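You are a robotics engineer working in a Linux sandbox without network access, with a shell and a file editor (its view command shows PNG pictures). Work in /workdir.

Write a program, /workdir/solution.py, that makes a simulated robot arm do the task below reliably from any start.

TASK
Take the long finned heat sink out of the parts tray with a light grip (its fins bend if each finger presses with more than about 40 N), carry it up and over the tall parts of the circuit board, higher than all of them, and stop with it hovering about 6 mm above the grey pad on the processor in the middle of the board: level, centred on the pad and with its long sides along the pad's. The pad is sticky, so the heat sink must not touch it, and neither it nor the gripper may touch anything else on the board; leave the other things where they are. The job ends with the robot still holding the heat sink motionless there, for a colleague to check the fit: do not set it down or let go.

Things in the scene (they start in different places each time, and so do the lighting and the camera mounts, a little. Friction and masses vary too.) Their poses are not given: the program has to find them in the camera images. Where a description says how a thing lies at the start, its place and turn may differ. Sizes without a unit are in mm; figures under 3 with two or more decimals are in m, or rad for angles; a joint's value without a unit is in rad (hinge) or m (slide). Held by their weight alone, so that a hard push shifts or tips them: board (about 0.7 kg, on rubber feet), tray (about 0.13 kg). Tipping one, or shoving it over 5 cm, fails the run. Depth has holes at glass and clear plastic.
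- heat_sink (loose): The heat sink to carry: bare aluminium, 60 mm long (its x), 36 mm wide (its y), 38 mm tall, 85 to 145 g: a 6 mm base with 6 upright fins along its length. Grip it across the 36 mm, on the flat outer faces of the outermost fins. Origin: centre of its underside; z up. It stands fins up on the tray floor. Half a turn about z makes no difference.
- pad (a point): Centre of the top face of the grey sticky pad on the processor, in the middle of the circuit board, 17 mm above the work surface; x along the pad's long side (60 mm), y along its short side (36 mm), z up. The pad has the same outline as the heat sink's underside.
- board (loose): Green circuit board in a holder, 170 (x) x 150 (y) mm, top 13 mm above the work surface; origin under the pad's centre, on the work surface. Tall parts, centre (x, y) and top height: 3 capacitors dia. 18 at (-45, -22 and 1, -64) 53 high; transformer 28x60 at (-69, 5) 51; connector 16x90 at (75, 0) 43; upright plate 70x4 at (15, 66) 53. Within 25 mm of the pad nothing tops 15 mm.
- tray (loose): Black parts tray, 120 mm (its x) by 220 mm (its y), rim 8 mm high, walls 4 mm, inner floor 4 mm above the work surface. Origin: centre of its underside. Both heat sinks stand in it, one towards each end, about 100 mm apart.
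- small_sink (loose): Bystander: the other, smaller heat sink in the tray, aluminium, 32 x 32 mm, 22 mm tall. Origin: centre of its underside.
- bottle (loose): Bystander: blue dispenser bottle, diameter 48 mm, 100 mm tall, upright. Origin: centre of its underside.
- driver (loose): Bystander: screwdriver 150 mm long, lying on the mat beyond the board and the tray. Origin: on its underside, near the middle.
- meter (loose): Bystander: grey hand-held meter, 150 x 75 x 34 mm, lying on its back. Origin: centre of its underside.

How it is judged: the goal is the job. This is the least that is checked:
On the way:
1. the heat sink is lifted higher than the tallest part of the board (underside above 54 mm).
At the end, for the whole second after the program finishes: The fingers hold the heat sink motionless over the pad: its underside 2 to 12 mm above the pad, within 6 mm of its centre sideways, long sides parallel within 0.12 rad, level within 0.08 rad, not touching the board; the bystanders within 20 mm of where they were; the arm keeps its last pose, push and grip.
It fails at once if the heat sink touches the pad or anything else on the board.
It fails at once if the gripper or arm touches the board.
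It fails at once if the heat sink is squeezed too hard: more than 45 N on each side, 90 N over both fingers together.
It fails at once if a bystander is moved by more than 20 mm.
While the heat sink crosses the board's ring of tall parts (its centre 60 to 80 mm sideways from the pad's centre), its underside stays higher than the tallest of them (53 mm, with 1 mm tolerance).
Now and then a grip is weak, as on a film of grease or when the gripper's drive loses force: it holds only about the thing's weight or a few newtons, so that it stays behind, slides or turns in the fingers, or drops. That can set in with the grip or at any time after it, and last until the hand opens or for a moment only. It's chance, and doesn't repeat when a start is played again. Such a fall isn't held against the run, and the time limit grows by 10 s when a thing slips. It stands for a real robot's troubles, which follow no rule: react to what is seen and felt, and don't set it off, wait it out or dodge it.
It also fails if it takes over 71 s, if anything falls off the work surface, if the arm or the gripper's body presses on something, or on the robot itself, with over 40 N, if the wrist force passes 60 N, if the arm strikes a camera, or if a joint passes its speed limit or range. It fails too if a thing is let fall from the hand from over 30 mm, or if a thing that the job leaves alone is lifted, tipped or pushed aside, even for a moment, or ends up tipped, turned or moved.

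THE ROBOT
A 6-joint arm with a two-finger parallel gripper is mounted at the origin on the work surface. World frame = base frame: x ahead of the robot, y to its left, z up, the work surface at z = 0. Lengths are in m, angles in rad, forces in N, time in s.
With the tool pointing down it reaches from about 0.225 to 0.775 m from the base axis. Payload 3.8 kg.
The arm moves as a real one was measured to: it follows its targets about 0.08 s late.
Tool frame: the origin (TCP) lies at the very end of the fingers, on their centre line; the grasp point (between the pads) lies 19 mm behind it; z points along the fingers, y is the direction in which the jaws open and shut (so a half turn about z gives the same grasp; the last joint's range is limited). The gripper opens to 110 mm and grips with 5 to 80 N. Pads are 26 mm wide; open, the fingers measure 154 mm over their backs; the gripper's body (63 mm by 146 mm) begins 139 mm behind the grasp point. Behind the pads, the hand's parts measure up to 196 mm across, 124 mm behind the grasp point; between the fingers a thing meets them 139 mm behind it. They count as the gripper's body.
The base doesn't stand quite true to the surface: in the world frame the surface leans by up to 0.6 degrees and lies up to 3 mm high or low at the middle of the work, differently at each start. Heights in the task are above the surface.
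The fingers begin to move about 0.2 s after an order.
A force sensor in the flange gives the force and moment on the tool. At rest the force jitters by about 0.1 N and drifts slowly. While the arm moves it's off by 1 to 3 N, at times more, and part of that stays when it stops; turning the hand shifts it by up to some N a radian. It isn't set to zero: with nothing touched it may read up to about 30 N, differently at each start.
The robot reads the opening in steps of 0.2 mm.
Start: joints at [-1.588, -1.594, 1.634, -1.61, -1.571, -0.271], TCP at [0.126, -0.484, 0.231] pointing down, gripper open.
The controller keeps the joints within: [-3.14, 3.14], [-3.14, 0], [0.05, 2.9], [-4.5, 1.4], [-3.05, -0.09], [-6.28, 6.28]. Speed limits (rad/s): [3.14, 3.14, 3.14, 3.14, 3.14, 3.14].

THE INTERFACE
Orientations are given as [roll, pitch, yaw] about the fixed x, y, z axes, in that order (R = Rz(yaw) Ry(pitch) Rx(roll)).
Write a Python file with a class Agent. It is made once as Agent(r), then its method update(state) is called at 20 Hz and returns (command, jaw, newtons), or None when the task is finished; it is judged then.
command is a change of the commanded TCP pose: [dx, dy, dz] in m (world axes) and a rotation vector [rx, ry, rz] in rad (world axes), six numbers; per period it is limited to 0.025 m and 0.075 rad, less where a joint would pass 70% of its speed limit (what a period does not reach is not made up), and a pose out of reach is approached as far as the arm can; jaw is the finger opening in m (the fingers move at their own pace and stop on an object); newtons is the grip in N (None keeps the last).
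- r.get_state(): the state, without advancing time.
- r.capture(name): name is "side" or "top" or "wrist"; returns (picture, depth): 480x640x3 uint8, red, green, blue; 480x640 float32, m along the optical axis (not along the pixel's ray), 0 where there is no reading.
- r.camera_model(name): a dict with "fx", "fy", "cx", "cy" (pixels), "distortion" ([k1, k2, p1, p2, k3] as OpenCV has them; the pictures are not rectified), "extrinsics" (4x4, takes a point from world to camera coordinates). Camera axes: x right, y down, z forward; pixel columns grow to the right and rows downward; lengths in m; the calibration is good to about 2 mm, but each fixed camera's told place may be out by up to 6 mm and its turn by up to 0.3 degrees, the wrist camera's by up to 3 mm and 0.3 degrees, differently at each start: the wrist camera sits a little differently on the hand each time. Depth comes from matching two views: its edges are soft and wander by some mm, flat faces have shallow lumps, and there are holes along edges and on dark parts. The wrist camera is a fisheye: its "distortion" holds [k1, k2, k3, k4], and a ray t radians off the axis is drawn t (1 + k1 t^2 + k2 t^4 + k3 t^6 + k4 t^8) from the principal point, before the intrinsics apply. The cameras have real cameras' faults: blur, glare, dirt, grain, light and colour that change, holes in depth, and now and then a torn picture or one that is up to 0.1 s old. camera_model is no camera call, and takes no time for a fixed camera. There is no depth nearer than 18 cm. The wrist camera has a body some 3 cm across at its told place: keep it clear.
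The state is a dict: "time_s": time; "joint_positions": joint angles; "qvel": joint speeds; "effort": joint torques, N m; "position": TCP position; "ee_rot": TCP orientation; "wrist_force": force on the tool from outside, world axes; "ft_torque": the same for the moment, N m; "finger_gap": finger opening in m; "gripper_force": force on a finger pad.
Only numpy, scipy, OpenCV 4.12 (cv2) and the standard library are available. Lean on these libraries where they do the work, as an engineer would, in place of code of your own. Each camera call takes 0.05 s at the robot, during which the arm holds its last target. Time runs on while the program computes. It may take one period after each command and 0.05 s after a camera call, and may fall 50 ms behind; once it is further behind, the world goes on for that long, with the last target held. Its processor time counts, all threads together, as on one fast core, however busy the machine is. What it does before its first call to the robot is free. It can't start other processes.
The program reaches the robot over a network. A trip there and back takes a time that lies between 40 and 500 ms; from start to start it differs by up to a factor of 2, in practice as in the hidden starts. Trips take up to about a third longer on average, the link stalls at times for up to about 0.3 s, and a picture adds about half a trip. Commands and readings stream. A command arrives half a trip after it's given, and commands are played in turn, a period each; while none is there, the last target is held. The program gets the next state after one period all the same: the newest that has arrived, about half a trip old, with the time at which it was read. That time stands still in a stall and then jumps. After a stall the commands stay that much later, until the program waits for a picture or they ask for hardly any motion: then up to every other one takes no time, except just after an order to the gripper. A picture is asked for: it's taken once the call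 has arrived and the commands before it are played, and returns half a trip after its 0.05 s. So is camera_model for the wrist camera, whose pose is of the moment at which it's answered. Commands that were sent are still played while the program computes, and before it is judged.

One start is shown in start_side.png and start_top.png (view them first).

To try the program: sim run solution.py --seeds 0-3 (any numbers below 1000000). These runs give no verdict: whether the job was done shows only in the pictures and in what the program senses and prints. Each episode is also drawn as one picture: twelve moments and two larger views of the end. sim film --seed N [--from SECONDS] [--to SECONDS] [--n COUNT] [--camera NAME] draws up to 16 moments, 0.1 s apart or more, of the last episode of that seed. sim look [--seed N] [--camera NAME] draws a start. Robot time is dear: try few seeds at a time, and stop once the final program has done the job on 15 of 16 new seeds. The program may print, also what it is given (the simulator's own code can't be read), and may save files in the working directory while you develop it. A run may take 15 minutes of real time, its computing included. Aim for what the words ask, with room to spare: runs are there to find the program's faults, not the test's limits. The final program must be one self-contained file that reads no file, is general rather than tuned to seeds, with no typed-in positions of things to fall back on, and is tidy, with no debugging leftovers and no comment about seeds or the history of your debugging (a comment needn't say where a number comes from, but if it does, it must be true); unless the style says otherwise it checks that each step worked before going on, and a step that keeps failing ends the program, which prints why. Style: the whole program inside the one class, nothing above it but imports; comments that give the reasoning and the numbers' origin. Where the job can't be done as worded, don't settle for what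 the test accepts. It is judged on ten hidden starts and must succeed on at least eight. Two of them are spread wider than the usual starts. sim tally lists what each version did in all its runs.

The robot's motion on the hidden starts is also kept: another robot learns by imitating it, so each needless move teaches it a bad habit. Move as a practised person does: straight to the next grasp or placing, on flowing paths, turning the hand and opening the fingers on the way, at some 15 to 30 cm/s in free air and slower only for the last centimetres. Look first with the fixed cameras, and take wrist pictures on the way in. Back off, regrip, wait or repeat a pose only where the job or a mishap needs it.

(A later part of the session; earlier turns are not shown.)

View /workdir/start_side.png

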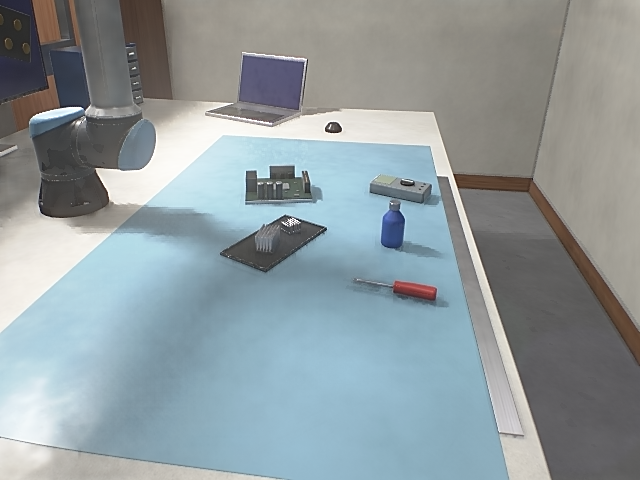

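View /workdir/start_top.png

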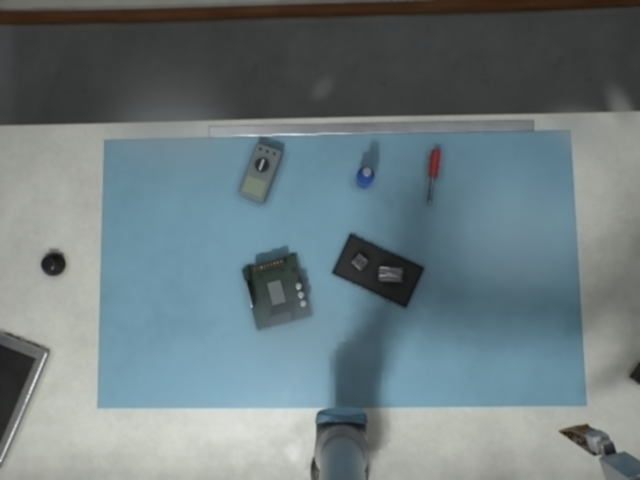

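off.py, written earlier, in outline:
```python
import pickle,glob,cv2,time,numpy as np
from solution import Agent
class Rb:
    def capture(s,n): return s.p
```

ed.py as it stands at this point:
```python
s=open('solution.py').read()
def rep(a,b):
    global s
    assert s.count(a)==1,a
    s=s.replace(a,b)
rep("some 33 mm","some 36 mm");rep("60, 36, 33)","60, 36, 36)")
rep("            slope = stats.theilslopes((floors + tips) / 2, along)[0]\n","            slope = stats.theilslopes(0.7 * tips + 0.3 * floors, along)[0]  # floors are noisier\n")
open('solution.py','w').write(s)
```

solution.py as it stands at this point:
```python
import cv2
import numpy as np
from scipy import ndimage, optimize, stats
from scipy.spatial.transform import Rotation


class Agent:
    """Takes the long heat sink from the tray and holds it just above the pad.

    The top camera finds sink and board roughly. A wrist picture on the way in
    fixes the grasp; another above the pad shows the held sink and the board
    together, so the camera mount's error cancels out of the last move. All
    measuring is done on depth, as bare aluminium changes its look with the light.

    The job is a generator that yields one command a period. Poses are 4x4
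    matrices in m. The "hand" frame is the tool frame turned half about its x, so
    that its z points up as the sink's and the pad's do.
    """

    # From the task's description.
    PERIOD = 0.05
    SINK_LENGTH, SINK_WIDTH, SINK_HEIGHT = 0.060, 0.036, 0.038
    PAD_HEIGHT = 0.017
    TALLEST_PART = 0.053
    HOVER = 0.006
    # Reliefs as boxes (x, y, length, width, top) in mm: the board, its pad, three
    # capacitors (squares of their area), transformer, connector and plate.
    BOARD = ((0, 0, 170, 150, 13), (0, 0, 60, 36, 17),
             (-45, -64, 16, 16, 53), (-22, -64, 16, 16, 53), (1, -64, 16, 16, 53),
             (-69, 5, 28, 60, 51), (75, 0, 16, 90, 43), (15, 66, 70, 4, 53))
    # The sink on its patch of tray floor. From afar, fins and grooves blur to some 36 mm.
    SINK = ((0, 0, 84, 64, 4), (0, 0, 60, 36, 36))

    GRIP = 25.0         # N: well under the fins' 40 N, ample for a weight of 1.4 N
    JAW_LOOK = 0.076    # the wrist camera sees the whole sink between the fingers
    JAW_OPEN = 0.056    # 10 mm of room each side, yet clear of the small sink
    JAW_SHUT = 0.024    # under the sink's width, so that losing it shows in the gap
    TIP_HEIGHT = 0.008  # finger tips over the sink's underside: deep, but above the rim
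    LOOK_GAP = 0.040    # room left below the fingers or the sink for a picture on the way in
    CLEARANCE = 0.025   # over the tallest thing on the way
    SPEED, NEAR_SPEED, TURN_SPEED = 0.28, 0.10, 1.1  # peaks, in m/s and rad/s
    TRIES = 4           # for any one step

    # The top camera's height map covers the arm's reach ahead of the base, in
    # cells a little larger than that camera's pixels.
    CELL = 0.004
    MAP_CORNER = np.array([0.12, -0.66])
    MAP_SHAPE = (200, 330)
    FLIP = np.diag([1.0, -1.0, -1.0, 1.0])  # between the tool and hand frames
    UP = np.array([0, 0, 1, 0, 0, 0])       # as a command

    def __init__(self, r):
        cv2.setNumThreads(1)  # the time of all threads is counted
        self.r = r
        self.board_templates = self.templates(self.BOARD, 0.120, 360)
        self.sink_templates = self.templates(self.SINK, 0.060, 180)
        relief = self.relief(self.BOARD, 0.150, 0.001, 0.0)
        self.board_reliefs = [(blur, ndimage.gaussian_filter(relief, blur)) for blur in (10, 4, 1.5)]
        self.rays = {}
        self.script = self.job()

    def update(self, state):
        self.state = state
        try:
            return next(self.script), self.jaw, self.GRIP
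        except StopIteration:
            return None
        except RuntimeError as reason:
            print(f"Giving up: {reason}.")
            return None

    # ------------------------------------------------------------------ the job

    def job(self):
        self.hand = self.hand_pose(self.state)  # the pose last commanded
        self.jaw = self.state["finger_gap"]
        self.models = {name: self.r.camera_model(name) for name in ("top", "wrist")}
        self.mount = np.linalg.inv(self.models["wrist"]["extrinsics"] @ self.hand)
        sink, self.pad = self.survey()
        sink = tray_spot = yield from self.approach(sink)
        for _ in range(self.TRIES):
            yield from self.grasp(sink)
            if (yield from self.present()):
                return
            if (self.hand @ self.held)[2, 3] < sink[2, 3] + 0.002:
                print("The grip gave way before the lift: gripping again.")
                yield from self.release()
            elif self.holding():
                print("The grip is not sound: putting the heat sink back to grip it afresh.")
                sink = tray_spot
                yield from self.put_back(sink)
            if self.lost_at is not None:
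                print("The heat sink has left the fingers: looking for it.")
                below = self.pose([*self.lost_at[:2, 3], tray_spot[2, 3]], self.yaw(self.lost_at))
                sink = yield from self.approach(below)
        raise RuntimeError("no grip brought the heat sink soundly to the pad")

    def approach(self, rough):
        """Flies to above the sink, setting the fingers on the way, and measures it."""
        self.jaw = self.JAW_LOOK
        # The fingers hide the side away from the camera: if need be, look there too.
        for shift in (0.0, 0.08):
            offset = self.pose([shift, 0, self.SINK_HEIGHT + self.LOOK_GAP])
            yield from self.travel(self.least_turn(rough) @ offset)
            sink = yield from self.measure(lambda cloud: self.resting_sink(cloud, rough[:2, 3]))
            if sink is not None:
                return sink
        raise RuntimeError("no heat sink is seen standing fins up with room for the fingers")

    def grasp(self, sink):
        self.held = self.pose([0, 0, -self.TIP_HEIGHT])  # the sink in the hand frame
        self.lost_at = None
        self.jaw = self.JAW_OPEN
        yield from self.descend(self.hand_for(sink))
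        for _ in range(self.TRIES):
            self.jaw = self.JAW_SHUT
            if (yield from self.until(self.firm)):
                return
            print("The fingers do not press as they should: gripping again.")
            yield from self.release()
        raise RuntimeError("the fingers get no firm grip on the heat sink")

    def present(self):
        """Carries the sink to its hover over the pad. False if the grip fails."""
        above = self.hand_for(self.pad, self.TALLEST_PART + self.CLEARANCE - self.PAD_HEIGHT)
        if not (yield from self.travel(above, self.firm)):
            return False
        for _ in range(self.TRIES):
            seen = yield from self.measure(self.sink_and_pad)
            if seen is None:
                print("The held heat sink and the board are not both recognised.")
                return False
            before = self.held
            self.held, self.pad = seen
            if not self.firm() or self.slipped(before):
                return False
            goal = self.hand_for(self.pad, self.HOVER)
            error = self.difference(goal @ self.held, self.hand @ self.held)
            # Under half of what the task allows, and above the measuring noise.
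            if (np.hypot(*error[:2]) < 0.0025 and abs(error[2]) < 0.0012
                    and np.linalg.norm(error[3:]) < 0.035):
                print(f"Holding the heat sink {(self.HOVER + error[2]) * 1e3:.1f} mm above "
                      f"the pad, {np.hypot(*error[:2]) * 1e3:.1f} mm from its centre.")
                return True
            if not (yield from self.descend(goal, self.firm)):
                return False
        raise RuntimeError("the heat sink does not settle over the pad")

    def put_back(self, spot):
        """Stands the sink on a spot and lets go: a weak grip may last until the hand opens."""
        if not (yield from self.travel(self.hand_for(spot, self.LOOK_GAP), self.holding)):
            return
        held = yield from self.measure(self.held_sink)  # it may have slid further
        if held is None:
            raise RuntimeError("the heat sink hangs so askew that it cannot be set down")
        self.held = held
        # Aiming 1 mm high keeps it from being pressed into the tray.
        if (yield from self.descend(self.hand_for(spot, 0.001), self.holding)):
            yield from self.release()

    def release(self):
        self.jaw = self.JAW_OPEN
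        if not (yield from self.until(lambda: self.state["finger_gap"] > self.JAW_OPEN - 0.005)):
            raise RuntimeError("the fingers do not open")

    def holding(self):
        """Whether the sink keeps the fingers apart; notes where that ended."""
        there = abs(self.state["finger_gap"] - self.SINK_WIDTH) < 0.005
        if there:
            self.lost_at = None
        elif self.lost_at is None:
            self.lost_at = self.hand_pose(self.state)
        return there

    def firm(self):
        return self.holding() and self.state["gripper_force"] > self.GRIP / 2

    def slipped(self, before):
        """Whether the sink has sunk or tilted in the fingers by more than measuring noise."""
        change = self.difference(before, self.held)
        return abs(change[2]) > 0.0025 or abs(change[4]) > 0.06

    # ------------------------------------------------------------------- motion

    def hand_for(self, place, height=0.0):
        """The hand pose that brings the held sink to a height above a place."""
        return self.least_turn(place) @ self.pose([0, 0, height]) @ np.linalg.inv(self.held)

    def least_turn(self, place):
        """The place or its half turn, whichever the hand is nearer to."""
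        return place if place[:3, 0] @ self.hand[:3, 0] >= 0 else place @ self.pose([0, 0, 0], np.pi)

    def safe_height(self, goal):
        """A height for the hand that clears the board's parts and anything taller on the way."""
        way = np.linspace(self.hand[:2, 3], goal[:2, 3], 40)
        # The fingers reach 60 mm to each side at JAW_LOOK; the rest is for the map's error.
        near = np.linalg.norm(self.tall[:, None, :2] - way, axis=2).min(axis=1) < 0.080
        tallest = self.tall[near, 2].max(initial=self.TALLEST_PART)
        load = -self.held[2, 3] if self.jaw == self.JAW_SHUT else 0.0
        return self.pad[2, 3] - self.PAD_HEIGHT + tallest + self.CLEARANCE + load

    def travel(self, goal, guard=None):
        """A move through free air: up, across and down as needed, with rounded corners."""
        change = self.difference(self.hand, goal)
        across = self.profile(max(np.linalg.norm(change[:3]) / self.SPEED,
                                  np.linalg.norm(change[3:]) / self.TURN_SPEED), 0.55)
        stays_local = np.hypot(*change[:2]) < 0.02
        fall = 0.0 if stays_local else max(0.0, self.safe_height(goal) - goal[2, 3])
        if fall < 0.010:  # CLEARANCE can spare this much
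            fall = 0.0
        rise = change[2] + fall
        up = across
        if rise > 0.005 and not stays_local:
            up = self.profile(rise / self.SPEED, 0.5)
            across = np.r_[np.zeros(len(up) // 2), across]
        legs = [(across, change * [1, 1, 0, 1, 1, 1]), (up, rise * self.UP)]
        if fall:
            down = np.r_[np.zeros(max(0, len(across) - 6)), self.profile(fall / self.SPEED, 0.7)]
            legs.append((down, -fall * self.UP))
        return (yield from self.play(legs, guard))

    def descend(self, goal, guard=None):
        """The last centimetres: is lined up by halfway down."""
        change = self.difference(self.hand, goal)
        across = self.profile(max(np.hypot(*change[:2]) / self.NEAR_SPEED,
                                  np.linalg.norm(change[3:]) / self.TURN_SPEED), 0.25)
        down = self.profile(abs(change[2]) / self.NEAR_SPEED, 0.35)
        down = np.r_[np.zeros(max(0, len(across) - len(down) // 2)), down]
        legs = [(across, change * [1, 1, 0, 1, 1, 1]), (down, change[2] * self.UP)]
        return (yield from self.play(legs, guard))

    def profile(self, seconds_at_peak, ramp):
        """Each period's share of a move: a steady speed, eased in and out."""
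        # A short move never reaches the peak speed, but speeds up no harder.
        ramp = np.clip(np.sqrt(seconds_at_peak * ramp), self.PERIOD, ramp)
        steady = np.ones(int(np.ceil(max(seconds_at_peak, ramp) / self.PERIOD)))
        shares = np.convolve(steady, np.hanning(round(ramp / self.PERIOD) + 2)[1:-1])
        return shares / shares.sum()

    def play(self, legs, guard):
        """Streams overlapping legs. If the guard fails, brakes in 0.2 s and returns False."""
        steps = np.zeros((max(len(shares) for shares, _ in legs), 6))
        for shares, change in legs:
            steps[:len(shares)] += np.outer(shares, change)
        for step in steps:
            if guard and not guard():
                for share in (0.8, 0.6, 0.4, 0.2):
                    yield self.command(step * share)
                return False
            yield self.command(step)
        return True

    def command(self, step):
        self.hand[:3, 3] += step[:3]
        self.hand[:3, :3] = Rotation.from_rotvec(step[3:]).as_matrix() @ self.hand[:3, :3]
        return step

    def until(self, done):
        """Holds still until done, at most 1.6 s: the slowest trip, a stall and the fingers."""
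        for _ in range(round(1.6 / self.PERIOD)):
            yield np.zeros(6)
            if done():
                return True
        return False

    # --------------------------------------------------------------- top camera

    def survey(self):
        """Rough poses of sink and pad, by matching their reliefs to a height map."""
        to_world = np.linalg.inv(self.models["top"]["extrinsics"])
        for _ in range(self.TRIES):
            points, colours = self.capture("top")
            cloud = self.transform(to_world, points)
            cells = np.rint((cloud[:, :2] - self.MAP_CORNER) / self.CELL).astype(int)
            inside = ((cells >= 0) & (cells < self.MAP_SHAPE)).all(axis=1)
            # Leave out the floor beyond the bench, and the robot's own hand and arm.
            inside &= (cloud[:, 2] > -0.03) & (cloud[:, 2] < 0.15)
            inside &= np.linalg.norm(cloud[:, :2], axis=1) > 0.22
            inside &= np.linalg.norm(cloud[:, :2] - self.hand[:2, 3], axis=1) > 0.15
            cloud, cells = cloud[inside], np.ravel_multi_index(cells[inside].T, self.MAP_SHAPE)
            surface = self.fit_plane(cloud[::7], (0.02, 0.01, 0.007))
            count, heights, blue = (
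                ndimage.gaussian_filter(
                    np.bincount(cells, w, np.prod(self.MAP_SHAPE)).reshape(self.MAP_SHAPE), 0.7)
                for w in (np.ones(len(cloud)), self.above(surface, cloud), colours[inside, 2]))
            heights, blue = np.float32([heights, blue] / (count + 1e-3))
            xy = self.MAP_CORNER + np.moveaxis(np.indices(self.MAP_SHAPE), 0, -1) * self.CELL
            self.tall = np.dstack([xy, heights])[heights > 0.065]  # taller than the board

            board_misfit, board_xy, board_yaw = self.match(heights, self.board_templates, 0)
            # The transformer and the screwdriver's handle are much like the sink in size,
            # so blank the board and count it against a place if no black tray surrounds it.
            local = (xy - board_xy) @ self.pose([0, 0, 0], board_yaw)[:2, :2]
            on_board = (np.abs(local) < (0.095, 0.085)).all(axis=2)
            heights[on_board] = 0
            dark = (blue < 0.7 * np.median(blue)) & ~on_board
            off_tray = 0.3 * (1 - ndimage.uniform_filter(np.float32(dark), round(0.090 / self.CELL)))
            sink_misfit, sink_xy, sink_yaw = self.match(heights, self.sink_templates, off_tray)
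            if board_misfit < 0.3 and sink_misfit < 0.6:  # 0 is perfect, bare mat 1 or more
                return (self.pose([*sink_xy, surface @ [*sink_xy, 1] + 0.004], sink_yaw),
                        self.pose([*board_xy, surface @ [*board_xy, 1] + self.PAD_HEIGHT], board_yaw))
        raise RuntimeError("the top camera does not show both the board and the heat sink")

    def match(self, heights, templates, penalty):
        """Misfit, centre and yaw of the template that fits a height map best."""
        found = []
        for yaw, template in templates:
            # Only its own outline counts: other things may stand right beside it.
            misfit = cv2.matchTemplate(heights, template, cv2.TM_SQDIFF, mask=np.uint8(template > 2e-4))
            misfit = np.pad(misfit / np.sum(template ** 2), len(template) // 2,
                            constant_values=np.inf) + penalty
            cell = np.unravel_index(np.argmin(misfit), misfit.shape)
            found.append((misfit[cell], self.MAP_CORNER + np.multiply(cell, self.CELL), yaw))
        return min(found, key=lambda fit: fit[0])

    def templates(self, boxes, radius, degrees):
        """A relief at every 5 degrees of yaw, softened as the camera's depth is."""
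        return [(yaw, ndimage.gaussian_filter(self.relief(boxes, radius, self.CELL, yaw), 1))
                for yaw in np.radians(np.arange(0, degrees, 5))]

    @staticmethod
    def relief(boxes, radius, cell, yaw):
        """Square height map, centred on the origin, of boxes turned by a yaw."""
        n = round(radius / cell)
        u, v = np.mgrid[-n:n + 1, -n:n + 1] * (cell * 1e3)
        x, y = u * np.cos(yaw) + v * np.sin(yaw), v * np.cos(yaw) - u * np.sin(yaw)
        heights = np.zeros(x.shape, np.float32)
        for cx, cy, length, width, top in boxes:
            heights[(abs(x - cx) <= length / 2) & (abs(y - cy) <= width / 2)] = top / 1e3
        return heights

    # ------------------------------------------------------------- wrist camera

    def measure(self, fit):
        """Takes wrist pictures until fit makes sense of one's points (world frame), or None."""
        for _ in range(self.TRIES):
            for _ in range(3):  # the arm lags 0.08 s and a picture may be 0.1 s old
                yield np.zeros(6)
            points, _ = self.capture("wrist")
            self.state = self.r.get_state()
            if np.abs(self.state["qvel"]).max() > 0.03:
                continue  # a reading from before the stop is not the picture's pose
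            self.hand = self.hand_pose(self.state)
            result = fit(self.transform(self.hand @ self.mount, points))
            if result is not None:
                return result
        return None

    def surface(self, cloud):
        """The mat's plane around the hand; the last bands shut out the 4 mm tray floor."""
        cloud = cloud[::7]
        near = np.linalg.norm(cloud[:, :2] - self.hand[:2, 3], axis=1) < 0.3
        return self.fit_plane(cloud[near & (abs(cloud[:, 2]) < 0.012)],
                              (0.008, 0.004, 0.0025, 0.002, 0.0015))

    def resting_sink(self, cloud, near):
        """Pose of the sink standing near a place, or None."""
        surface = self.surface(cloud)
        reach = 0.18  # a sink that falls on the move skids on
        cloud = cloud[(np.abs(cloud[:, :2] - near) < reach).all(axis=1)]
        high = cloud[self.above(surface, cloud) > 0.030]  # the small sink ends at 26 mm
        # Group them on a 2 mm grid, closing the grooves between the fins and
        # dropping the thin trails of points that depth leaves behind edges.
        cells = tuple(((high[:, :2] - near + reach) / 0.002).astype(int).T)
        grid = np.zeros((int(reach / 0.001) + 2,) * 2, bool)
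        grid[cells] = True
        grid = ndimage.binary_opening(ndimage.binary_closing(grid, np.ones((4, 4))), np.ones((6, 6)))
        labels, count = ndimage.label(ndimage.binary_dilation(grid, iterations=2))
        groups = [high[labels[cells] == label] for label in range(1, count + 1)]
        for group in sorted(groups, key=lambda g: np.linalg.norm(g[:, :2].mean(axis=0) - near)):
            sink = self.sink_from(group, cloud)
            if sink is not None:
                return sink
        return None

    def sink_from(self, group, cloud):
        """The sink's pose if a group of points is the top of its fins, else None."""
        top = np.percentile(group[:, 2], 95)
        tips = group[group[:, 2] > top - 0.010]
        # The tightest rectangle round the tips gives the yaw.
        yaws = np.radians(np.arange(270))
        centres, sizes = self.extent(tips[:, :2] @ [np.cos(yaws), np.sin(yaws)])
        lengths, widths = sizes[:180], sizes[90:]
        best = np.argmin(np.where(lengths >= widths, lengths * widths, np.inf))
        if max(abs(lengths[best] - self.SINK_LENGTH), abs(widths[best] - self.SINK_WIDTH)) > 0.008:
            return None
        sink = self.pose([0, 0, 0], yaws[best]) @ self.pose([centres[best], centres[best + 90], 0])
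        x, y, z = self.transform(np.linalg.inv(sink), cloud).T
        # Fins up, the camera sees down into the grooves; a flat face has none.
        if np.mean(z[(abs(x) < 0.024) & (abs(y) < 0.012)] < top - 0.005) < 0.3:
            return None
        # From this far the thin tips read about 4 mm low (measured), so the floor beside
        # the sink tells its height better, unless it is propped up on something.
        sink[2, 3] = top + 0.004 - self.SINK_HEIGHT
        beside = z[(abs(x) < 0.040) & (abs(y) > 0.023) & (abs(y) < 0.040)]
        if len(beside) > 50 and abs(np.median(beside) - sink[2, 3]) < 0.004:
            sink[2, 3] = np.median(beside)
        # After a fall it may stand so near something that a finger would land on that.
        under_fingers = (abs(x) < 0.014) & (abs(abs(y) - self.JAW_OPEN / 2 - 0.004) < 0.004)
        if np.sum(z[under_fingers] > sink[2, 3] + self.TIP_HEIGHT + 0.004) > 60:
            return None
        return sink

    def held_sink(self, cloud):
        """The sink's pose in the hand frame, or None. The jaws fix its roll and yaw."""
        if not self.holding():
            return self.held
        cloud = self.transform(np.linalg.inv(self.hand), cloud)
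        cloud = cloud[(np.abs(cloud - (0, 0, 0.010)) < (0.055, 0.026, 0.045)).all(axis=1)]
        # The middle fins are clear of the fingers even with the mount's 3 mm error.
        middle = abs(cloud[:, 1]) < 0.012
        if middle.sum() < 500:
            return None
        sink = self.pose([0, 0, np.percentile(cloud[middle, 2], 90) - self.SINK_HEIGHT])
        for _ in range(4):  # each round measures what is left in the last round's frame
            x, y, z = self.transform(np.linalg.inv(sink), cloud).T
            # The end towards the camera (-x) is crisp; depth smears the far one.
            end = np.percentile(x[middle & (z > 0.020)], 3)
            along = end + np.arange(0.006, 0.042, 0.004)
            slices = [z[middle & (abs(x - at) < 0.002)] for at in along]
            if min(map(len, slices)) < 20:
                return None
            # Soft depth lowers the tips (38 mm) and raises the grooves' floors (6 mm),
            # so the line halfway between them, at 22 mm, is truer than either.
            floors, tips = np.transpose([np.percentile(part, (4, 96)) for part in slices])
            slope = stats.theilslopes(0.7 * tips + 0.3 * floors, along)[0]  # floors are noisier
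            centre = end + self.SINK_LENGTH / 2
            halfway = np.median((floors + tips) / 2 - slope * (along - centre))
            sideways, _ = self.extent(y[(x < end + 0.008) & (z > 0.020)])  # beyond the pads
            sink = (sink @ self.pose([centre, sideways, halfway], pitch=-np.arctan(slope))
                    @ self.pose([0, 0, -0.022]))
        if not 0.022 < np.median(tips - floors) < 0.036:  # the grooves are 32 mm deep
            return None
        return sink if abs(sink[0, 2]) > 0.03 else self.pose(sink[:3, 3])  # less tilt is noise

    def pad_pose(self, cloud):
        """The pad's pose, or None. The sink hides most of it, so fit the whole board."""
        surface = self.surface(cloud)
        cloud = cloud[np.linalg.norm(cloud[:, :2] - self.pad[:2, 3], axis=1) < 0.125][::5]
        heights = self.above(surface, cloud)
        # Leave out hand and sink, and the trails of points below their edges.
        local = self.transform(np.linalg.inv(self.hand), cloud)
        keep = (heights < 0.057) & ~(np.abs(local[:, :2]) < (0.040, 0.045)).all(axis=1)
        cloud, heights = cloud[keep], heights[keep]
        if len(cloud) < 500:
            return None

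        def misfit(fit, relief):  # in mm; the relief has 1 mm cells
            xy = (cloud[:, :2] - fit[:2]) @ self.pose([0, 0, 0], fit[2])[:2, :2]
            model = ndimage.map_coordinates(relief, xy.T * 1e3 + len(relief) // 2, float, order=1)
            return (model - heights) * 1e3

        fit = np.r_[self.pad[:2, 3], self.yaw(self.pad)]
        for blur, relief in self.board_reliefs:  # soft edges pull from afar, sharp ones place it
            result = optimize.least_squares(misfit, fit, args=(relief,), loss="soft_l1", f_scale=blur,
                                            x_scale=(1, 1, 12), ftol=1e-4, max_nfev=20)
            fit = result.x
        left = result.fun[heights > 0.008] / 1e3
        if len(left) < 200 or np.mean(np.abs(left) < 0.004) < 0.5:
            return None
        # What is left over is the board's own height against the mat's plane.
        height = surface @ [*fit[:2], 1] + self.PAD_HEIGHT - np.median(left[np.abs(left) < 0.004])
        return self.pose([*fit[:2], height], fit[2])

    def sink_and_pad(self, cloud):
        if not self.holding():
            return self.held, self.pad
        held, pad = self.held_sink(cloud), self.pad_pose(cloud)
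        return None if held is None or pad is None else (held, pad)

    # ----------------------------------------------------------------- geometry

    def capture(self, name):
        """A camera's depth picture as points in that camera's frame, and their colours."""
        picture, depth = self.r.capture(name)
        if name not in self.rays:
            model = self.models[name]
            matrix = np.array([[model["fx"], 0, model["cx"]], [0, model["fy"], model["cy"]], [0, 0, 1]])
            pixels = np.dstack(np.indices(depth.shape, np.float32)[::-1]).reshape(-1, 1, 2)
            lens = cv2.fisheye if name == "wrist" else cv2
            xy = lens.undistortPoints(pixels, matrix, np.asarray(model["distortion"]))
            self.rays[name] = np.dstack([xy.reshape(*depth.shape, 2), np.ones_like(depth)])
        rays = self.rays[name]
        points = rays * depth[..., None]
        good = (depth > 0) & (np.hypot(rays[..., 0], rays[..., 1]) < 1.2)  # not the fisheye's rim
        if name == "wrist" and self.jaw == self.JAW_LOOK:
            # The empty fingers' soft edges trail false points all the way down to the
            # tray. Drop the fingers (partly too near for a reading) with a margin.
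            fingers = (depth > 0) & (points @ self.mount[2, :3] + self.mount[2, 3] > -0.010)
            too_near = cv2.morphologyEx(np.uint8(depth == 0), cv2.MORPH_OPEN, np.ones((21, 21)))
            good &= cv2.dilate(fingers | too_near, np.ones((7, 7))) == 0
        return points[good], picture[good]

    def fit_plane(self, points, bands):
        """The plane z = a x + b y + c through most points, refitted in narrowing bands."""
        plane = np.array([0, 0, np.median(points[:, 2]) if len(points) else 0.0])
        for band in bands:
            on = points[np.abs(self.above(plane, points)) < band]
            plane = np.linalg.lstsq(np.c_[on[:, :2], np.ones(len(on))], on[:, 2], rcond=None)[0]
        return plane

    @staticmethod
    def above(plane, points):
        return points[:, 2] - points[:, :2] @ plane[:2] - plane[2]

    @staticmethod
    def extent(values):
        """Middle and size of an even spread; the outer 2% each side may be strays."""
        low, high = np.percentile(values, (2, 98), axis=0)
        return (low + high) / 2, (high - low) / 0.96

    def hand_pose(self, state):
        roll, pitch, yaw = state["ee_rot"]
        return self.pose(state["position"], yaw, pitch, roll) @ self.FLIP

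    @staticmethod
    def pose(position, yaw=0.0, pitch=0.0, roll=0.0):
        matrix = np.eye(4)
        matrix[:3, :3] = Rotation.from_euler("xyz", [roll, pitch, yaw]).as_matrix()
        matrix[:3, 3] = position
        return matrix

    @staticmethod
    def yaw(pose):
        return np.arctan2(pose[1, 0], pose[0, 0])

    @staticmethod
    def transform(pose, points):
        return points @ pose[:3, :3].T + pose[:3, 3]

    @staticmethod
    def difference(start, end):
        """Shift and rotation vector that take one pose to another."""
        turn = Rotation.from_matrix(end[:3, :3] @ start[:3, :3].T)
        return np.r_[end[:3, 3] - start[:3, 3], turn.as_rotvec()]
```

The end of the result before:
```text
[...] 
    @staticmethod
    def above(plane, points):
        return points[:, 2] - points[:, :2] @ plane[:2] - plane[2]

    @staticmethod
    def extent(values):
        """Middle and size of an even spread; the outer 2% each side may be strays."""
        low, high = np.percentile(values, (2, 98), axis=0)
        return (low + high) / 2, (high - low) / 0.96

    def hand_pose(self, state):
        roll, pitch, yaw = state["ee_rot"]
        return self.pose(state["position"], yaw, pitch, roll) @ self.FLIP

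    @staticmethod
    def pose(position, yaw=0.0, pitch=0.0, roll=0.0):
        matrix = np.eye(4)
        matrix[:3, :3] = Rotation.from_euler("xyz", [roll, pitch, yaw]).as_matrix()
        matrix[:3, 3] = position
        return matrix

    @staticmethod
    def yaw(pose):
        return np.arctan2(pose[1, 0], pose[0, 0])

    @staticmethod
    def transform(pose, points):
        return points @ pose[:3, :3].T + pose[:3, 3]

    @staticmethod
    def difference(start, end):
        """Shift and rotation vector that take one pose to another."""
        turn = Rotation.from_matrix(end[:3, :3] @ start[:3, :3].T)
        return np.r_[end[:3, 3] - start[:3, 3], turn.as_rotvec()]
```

```bash
cd /workdir; cat > dbg2.py <<'E'
from off import *
src=open('solution.py').read()
src=src.replace("            centre = end + self","            print(end*1e3,slope,floors*1e3,tips*1e3)\n            centre = end + self")
exec(src);r=Rb();a=Agent(r);a.jaw=.024
D=pickle.load(open('d/r1799216854978131516.pkl','rb'));a.models=D['models'];a.mount=D['mount']
n,im,d,st=D['pics'][4];r.p=(im,d);a.state=st;a.hand=a.hand_pose(st);p=a.capture('wrist')[0];print(a.held_sink(a.transform(a.hand@a.mount,p)))
l=a.transform(a.mount,p)*1e3;q=l[abs(l[:,1])<12];o=np.full((525,700,3),255,np.uint8);u=(q[:,0]*6+350).astype(int);v=(290-q[:,2]*6).astype(int);g=(u>=0)&(u<700)&(v>=0)&(v<525)
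for x,y in zip(u[g],v[g]):o[y:y+2,x:x+2]=0
cv2.imwrite('a.png',np.hstack([o,draw(im,None,a.models['wrist'],[],3)]))
E
python3 dbg2.py
```

View /workdir/a.png

```text
-53.23785647534565 1.2497826937733896 [-6.83 -7.61 -7.56 -7.3  -7.68 -5.75  9.99 10.74 10.82] [ 6.31 -5.05 -5.25 -5.18  7.56 38.21 39.76 39.54 39.6 ]
-33.03308612695199 -0.06232528396687624 [12.33 10.5  11.79 15.42 18.9  16.19 11.7   6.46  3.25] [30.58 38.56 44.21 49.05 54.24 54.25 26.9  29.54 32.82]
-29.587598940972665 -0.029551689594820407 [10.28  7.93  9.08 13.41 17.02 14.84 11.11  6.86  3.31] [28.49 36.52 44.95 51.11 53.05 22.91 26.28 29.76 32.2 ]
-30.219629813989844 0.0015948722575102412 [13.57 10.63 11.55 16.27 19.57 18.01 14.42 10.94  7.2 ] [30.84 38.93 47.9  54.65 56.06 26.02 29.58 33.14 36.1 ]
[[ 0.69  0.   -0.72 -0.01]
 [ 0.    1.    0.    0.  ]
 [ 0.72  0.    0.69 -0.01]
 [ 0.    0.    0.    1.  ]]
```

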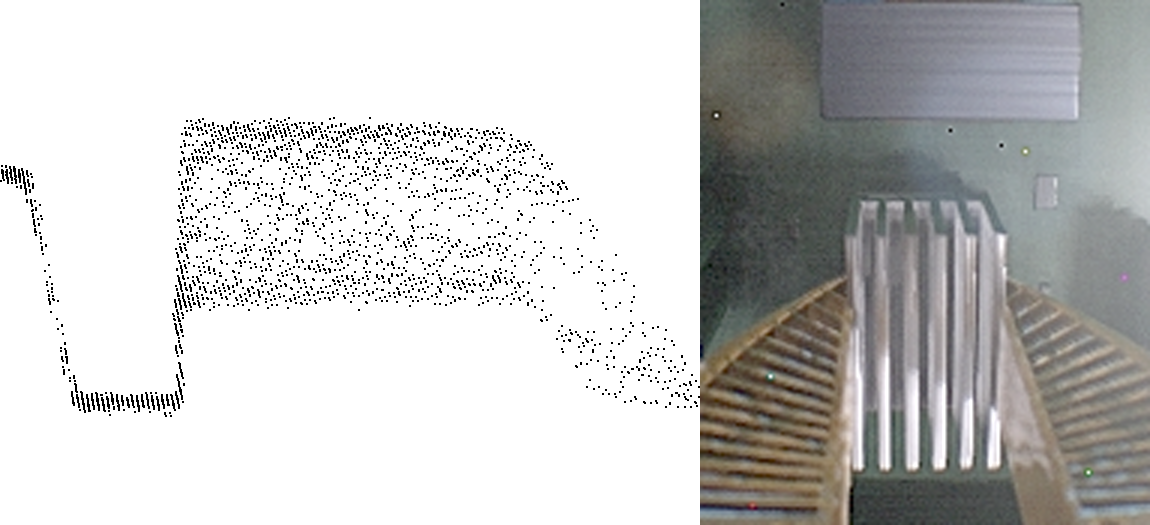

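```bash
cd /workdir; cat > ed.py <<'E'
s=open('solution.py').read()
def rep(a,b):
    global s
    assert s.count(a)==1,a
    s=s.replace(a,b)
rep('''        cloud = cloud[(np.abs(cloud - (0, 0, 0.010)) < (0.055, 0.026, 0.045)).all(axis=1)]
''','''        # Stop short of the transformer, 55 mm from the hovering sink's centre.
        cloud = cloud[(np.abs(cloud - (self.held[0, 3], 0, 0.010)) < (0.043, 0.026, 0.045)).all(axis=1)]
''')
rep('''            # The end towards the camera (-x) is crisp; depth smears the far one.
            end = np.percentile(x[middle & (z > 0.020)], 3)
''','''            fins = z > 0.020
            if not np.any(middle & fins):
                return None
            # The end towards the camera (-x) is crisp; depth smears the far one.
            end = np.percentile(x[middle & fins], 3)
''')
rep("(x < end + 0.008) & (z > 0.020)","(x < end + 0.008) & fins")
rep('''        if not 0.022 < np.median(tips - floors) < 0.036:  # the grooves are 32 mm deep
''','''        # A true fit has the tips in a line and the grooves near their depth of 32 mm.
        if np.std(tips) > 0.002 or not 0.022 < np.median(tips - floors) < 0.036:
''')
rep('''        if not (yield from self.travel(self.hand_for(spot, self.LOOK_GAP), self.holding)):
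''','''        away = self.difference(spot, self.hand @ self.held)
        height = self.LOOK_GAP
        if np.hypot(*away[:2]) < 0.015:  # still above the spot: lift it no further
            height = min(height, away[2])
        if not (yield from self.travel(self.hand_for(spot, height), self.holding)):
''')
rep('''        self.jaw = self.JAW_LOOK
''','''        # Down among other things, as after a slip, there is no room to open wide.
        self.jaw = self.JAW_LOOK if self.hand[2, 3] > self.TALLEST_PART else self.JAW_OPEN
''')
rep('self.jaw == self.JAW_LOOK:','self.jaw != self.JAW_SHUT:')
rep('''last move. All
    measuring is done on depth''','''last move. Poses
    are measured on depth''')
rep("The last centimetres: is lined up by halfway down.","The last centimetres, slowly; the hand is lined up by halfway down.")
open('solution.py','w').write(s)
E
python3 ed.py; sed -i 's/a.jaw=.024/a.jaw=.024;a.held=np.eye(4)/' dbg2.py; python3 dbg2.py | tail -4; sim run solution.py --seeds 200-207 | grep -v printed
```

```text
[[ 1.    0.    0.    0.  ]
 [ 0.    1.    0.    0.  ]
 [ 0.    0.    1.   -0.01]
 [ 0.    0.    0.    1.  ]]
seed 200: ran (12.07 s, 0.53 s of it while the program computed)
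  peaks (forces smoothed over 0.04 s; joint_speed as a share of its limit): {'wrist_N': 2.45, 'joint_speed': 0.27}
    Holding the heat sink 5.6 mm above the pad, 0.3 mm from its centre.
seed 201: ran (13.68 s, 0.55 s of it while the program computed)
  peaks (forces smoothed over 0.04 s; joint_speed as a share of its limit): {'wrist_N': 2.26, 'joint_speed': 0.26}
    Holding the heat sink 6.0 mm above the pad, 1.0 mm from its centre.
seed 202: ran (13.52 s, 0.53 s of it while the program computed)
  peaks (forces smoothed over 0.04 s; joint_speed as a share of its limit): {'wrist_N': 2.47, 'joint_speed': 0.41}
    Holding the heat sink 6.2 mm above the pad, 0.9 mm from its centre.
seed 203: ran (11.87 s, 0.53 s of it while the program computed)
  peaks (forces smoothed over 0.04 s; joint_speed as a share of its limit): {'wrist_N': 2.58, 'joint_speed': 0.32}
    Holding the heat sink 5.9 mm above the pad, 0.6 mm from its centre.
seed 204: ran (11.98 s, 0.5 s of it while the program computed)
  peaks (forces smoothed over 0.04 s; joint_speed as a share of its limit): {'wrist_N': 2.73, 'joint_speed': 0.29}
    Holding the heat sink 5.9 mm above the pad, 0.5 mm from its centre.
seed 205: ran (12.53 s, 0.5 s of it while the program computed)
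  peaks (forces smoothed over 0.04 s; joint_speed as a share of its limit): {'wrist_N': 3.85, 'joint_speed': 0.28}
    Holding the heat sink 5.9 mm above the pad, 0.7 mm from its centre.
seed 206: ran (21.35 s, 0.49 s of it while the program computed)
  peaks (forces smoothed over 0.04 s; joint_speed as a share of its limit): {'wrist_N': 2.53, 'joint_speed': 0.29}
    The grip is not sound: putting the heat sink back to grip it afresh.
    The heat sink has left the fingers: looking for it.
    The grip is not sound: putting the heat sink back to grip it afresh.
    Holding the heat sink 6.2 mm above the pad, 0.6 mm from its centre.
seed 207: ran (14.37 s, 0.54 s of it while the program computed)
  peaks (forces smoothed over 0.04 s; joint_speed as a share of its limit): {'wrist_N': 2.27, 'joint_speed': 0.33}
    Holding the heat sink 6.0 mm above the pad, 0.8 mm from its centre.
seed 200 drawn, picture: /workdir/pics/film_42_200.png
seed 201 drawn, picture: /workdir/pics/film_42_201.png
seed 202 drawn, picture: /workdir/pics/film_42_202.png
seed 203 drawn, picture: /workdir/pics/film_42_203.png
seed 204 drawn, picture: /workdir/pics/film_42_204.png
seed 205 drawn, picture: /workdir/pics/film_42_205.png
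seed 206 drawn, picture: /workdir/pics/film_42_206.png
seed 207 drawn, picture: /workdir/pics/film_42_207.png
8 run
```

```bash
cd /workdir; sim run solution.py --seeds 208-215 | grep -v -e printed -e drawn; sim film --seed 206 --from 5 --to 17 --n 16 --camera wrist | tee f.txt; cp $(grep -o '/workdir/pics/.*png' f.txt) b.png
python3 - <<'E'
import cv2,glob,numpy as np
T=[]
for s in range(200,216):
    im=cv2.imread(sorted(glob.glob('pics/film_*_%d.png'%s))[0]);T.append(cv2.resize(np.hstack([im[780:1020,190:430],cv2.resize(im[770:1070,760:1060],(240,240))]),None,fx=1,fy=1))
cv2.imwrite('a.png',np.vstack([np.hstack(T[i:i+4]) for i in range(0,16,4)]))
E
```

View /workdir/a.png

View /workdir/b.png

```text
seed 208: ran (12.85 s, 0.63 s of it while the program computed)
  peaks (forces smoothed over 0.04 s; joint_speed as a share of its limit): {'wrist_N': 2.68, 'joint_speed': 0.33}
    Holding the heat sink 6.3 mm above the pad, 0.7 mm from its centre.
seed 209: ran (11.49 s, 0.57 s of it while the program computed)
  peaks (forces smoothed over 0.04 s; joint_speed as a share of its limit): {'wrist_N': 2.64, 'joint_speed': 0.37}
    Holding the heat sink 5.9 mm above the pad, 0.8 mm from its centre.
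seed 210: stopped at 7.99 s: the force at the wrist passed 60 N (7.99 s, 0.53 s of it while the program computed)
  peaks (forces smoothed over 0.04 s; joint_speed as a share of its limit): {'wrist_N': 62.33, 'joint_speed': 0.37}
    The grip is not sound: putting the heat sink back to grip it afresh.
seed 211: ran (22.44 s, 0.53 s of it while the program computed)
  peaks (forces smoothed over 0.04 s; joint_speed as a share of its limit): {'wrist_N': 3.92, 'joint_speed': 0.3}
    The grip is not sound: putting the heat sink back to grip it afresh.
    The grip is not sound: putting the heat sink back to grip it afresh.
    Holding the heat sink 6.0 mm above the pad, 0.5 mm from its centre.
seed 212: ran (11.0 s, 0.56 s of it while the program computed)
  peaks (forces smoothed over 0.04 s; joint_speed as a share of its limit): {'wrist_N': 2.74, 'joint_speed': 0.35}
    Holding the heat sink 6.1 mm above the pad, 0.6 mm from its centre.
seed 213: ran (12.0 s, 0.57 s of it while the program computed)
  peaks (forces smoothed over 0.04 s; joint_speed as a share of its limit): {'wrist_N': 2.38, 'joint_speed': 0.41}
    Holding the heat sink 6.1 mm above the pad, 0.7 mm from its centre.
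seed 214: ran (12.01 s, 0.53 s of it while the program computed)
  peaks (forces smoothed over 0.04 s; joint_speed as a share of its limit): {'wrist_N': 2.73, 'joint_speed': 0.25}
    Holding the heat sink 6.0 mm above the pad, 0.7 mm from its centre.
seed 215: ran (11.83 s, 0.5 s of it while the program computed)
  peaks (forces smoothed over 0.04 s; joint_speed as a share of its limit): {'wrist_N': 2.36, 'joint_speed': 0.27}
    Holding the heat sink 5.8 mm above the pad, 0.3 mm from its centre.
8 run
picture: /workdir/pics/part_0_206.png
```

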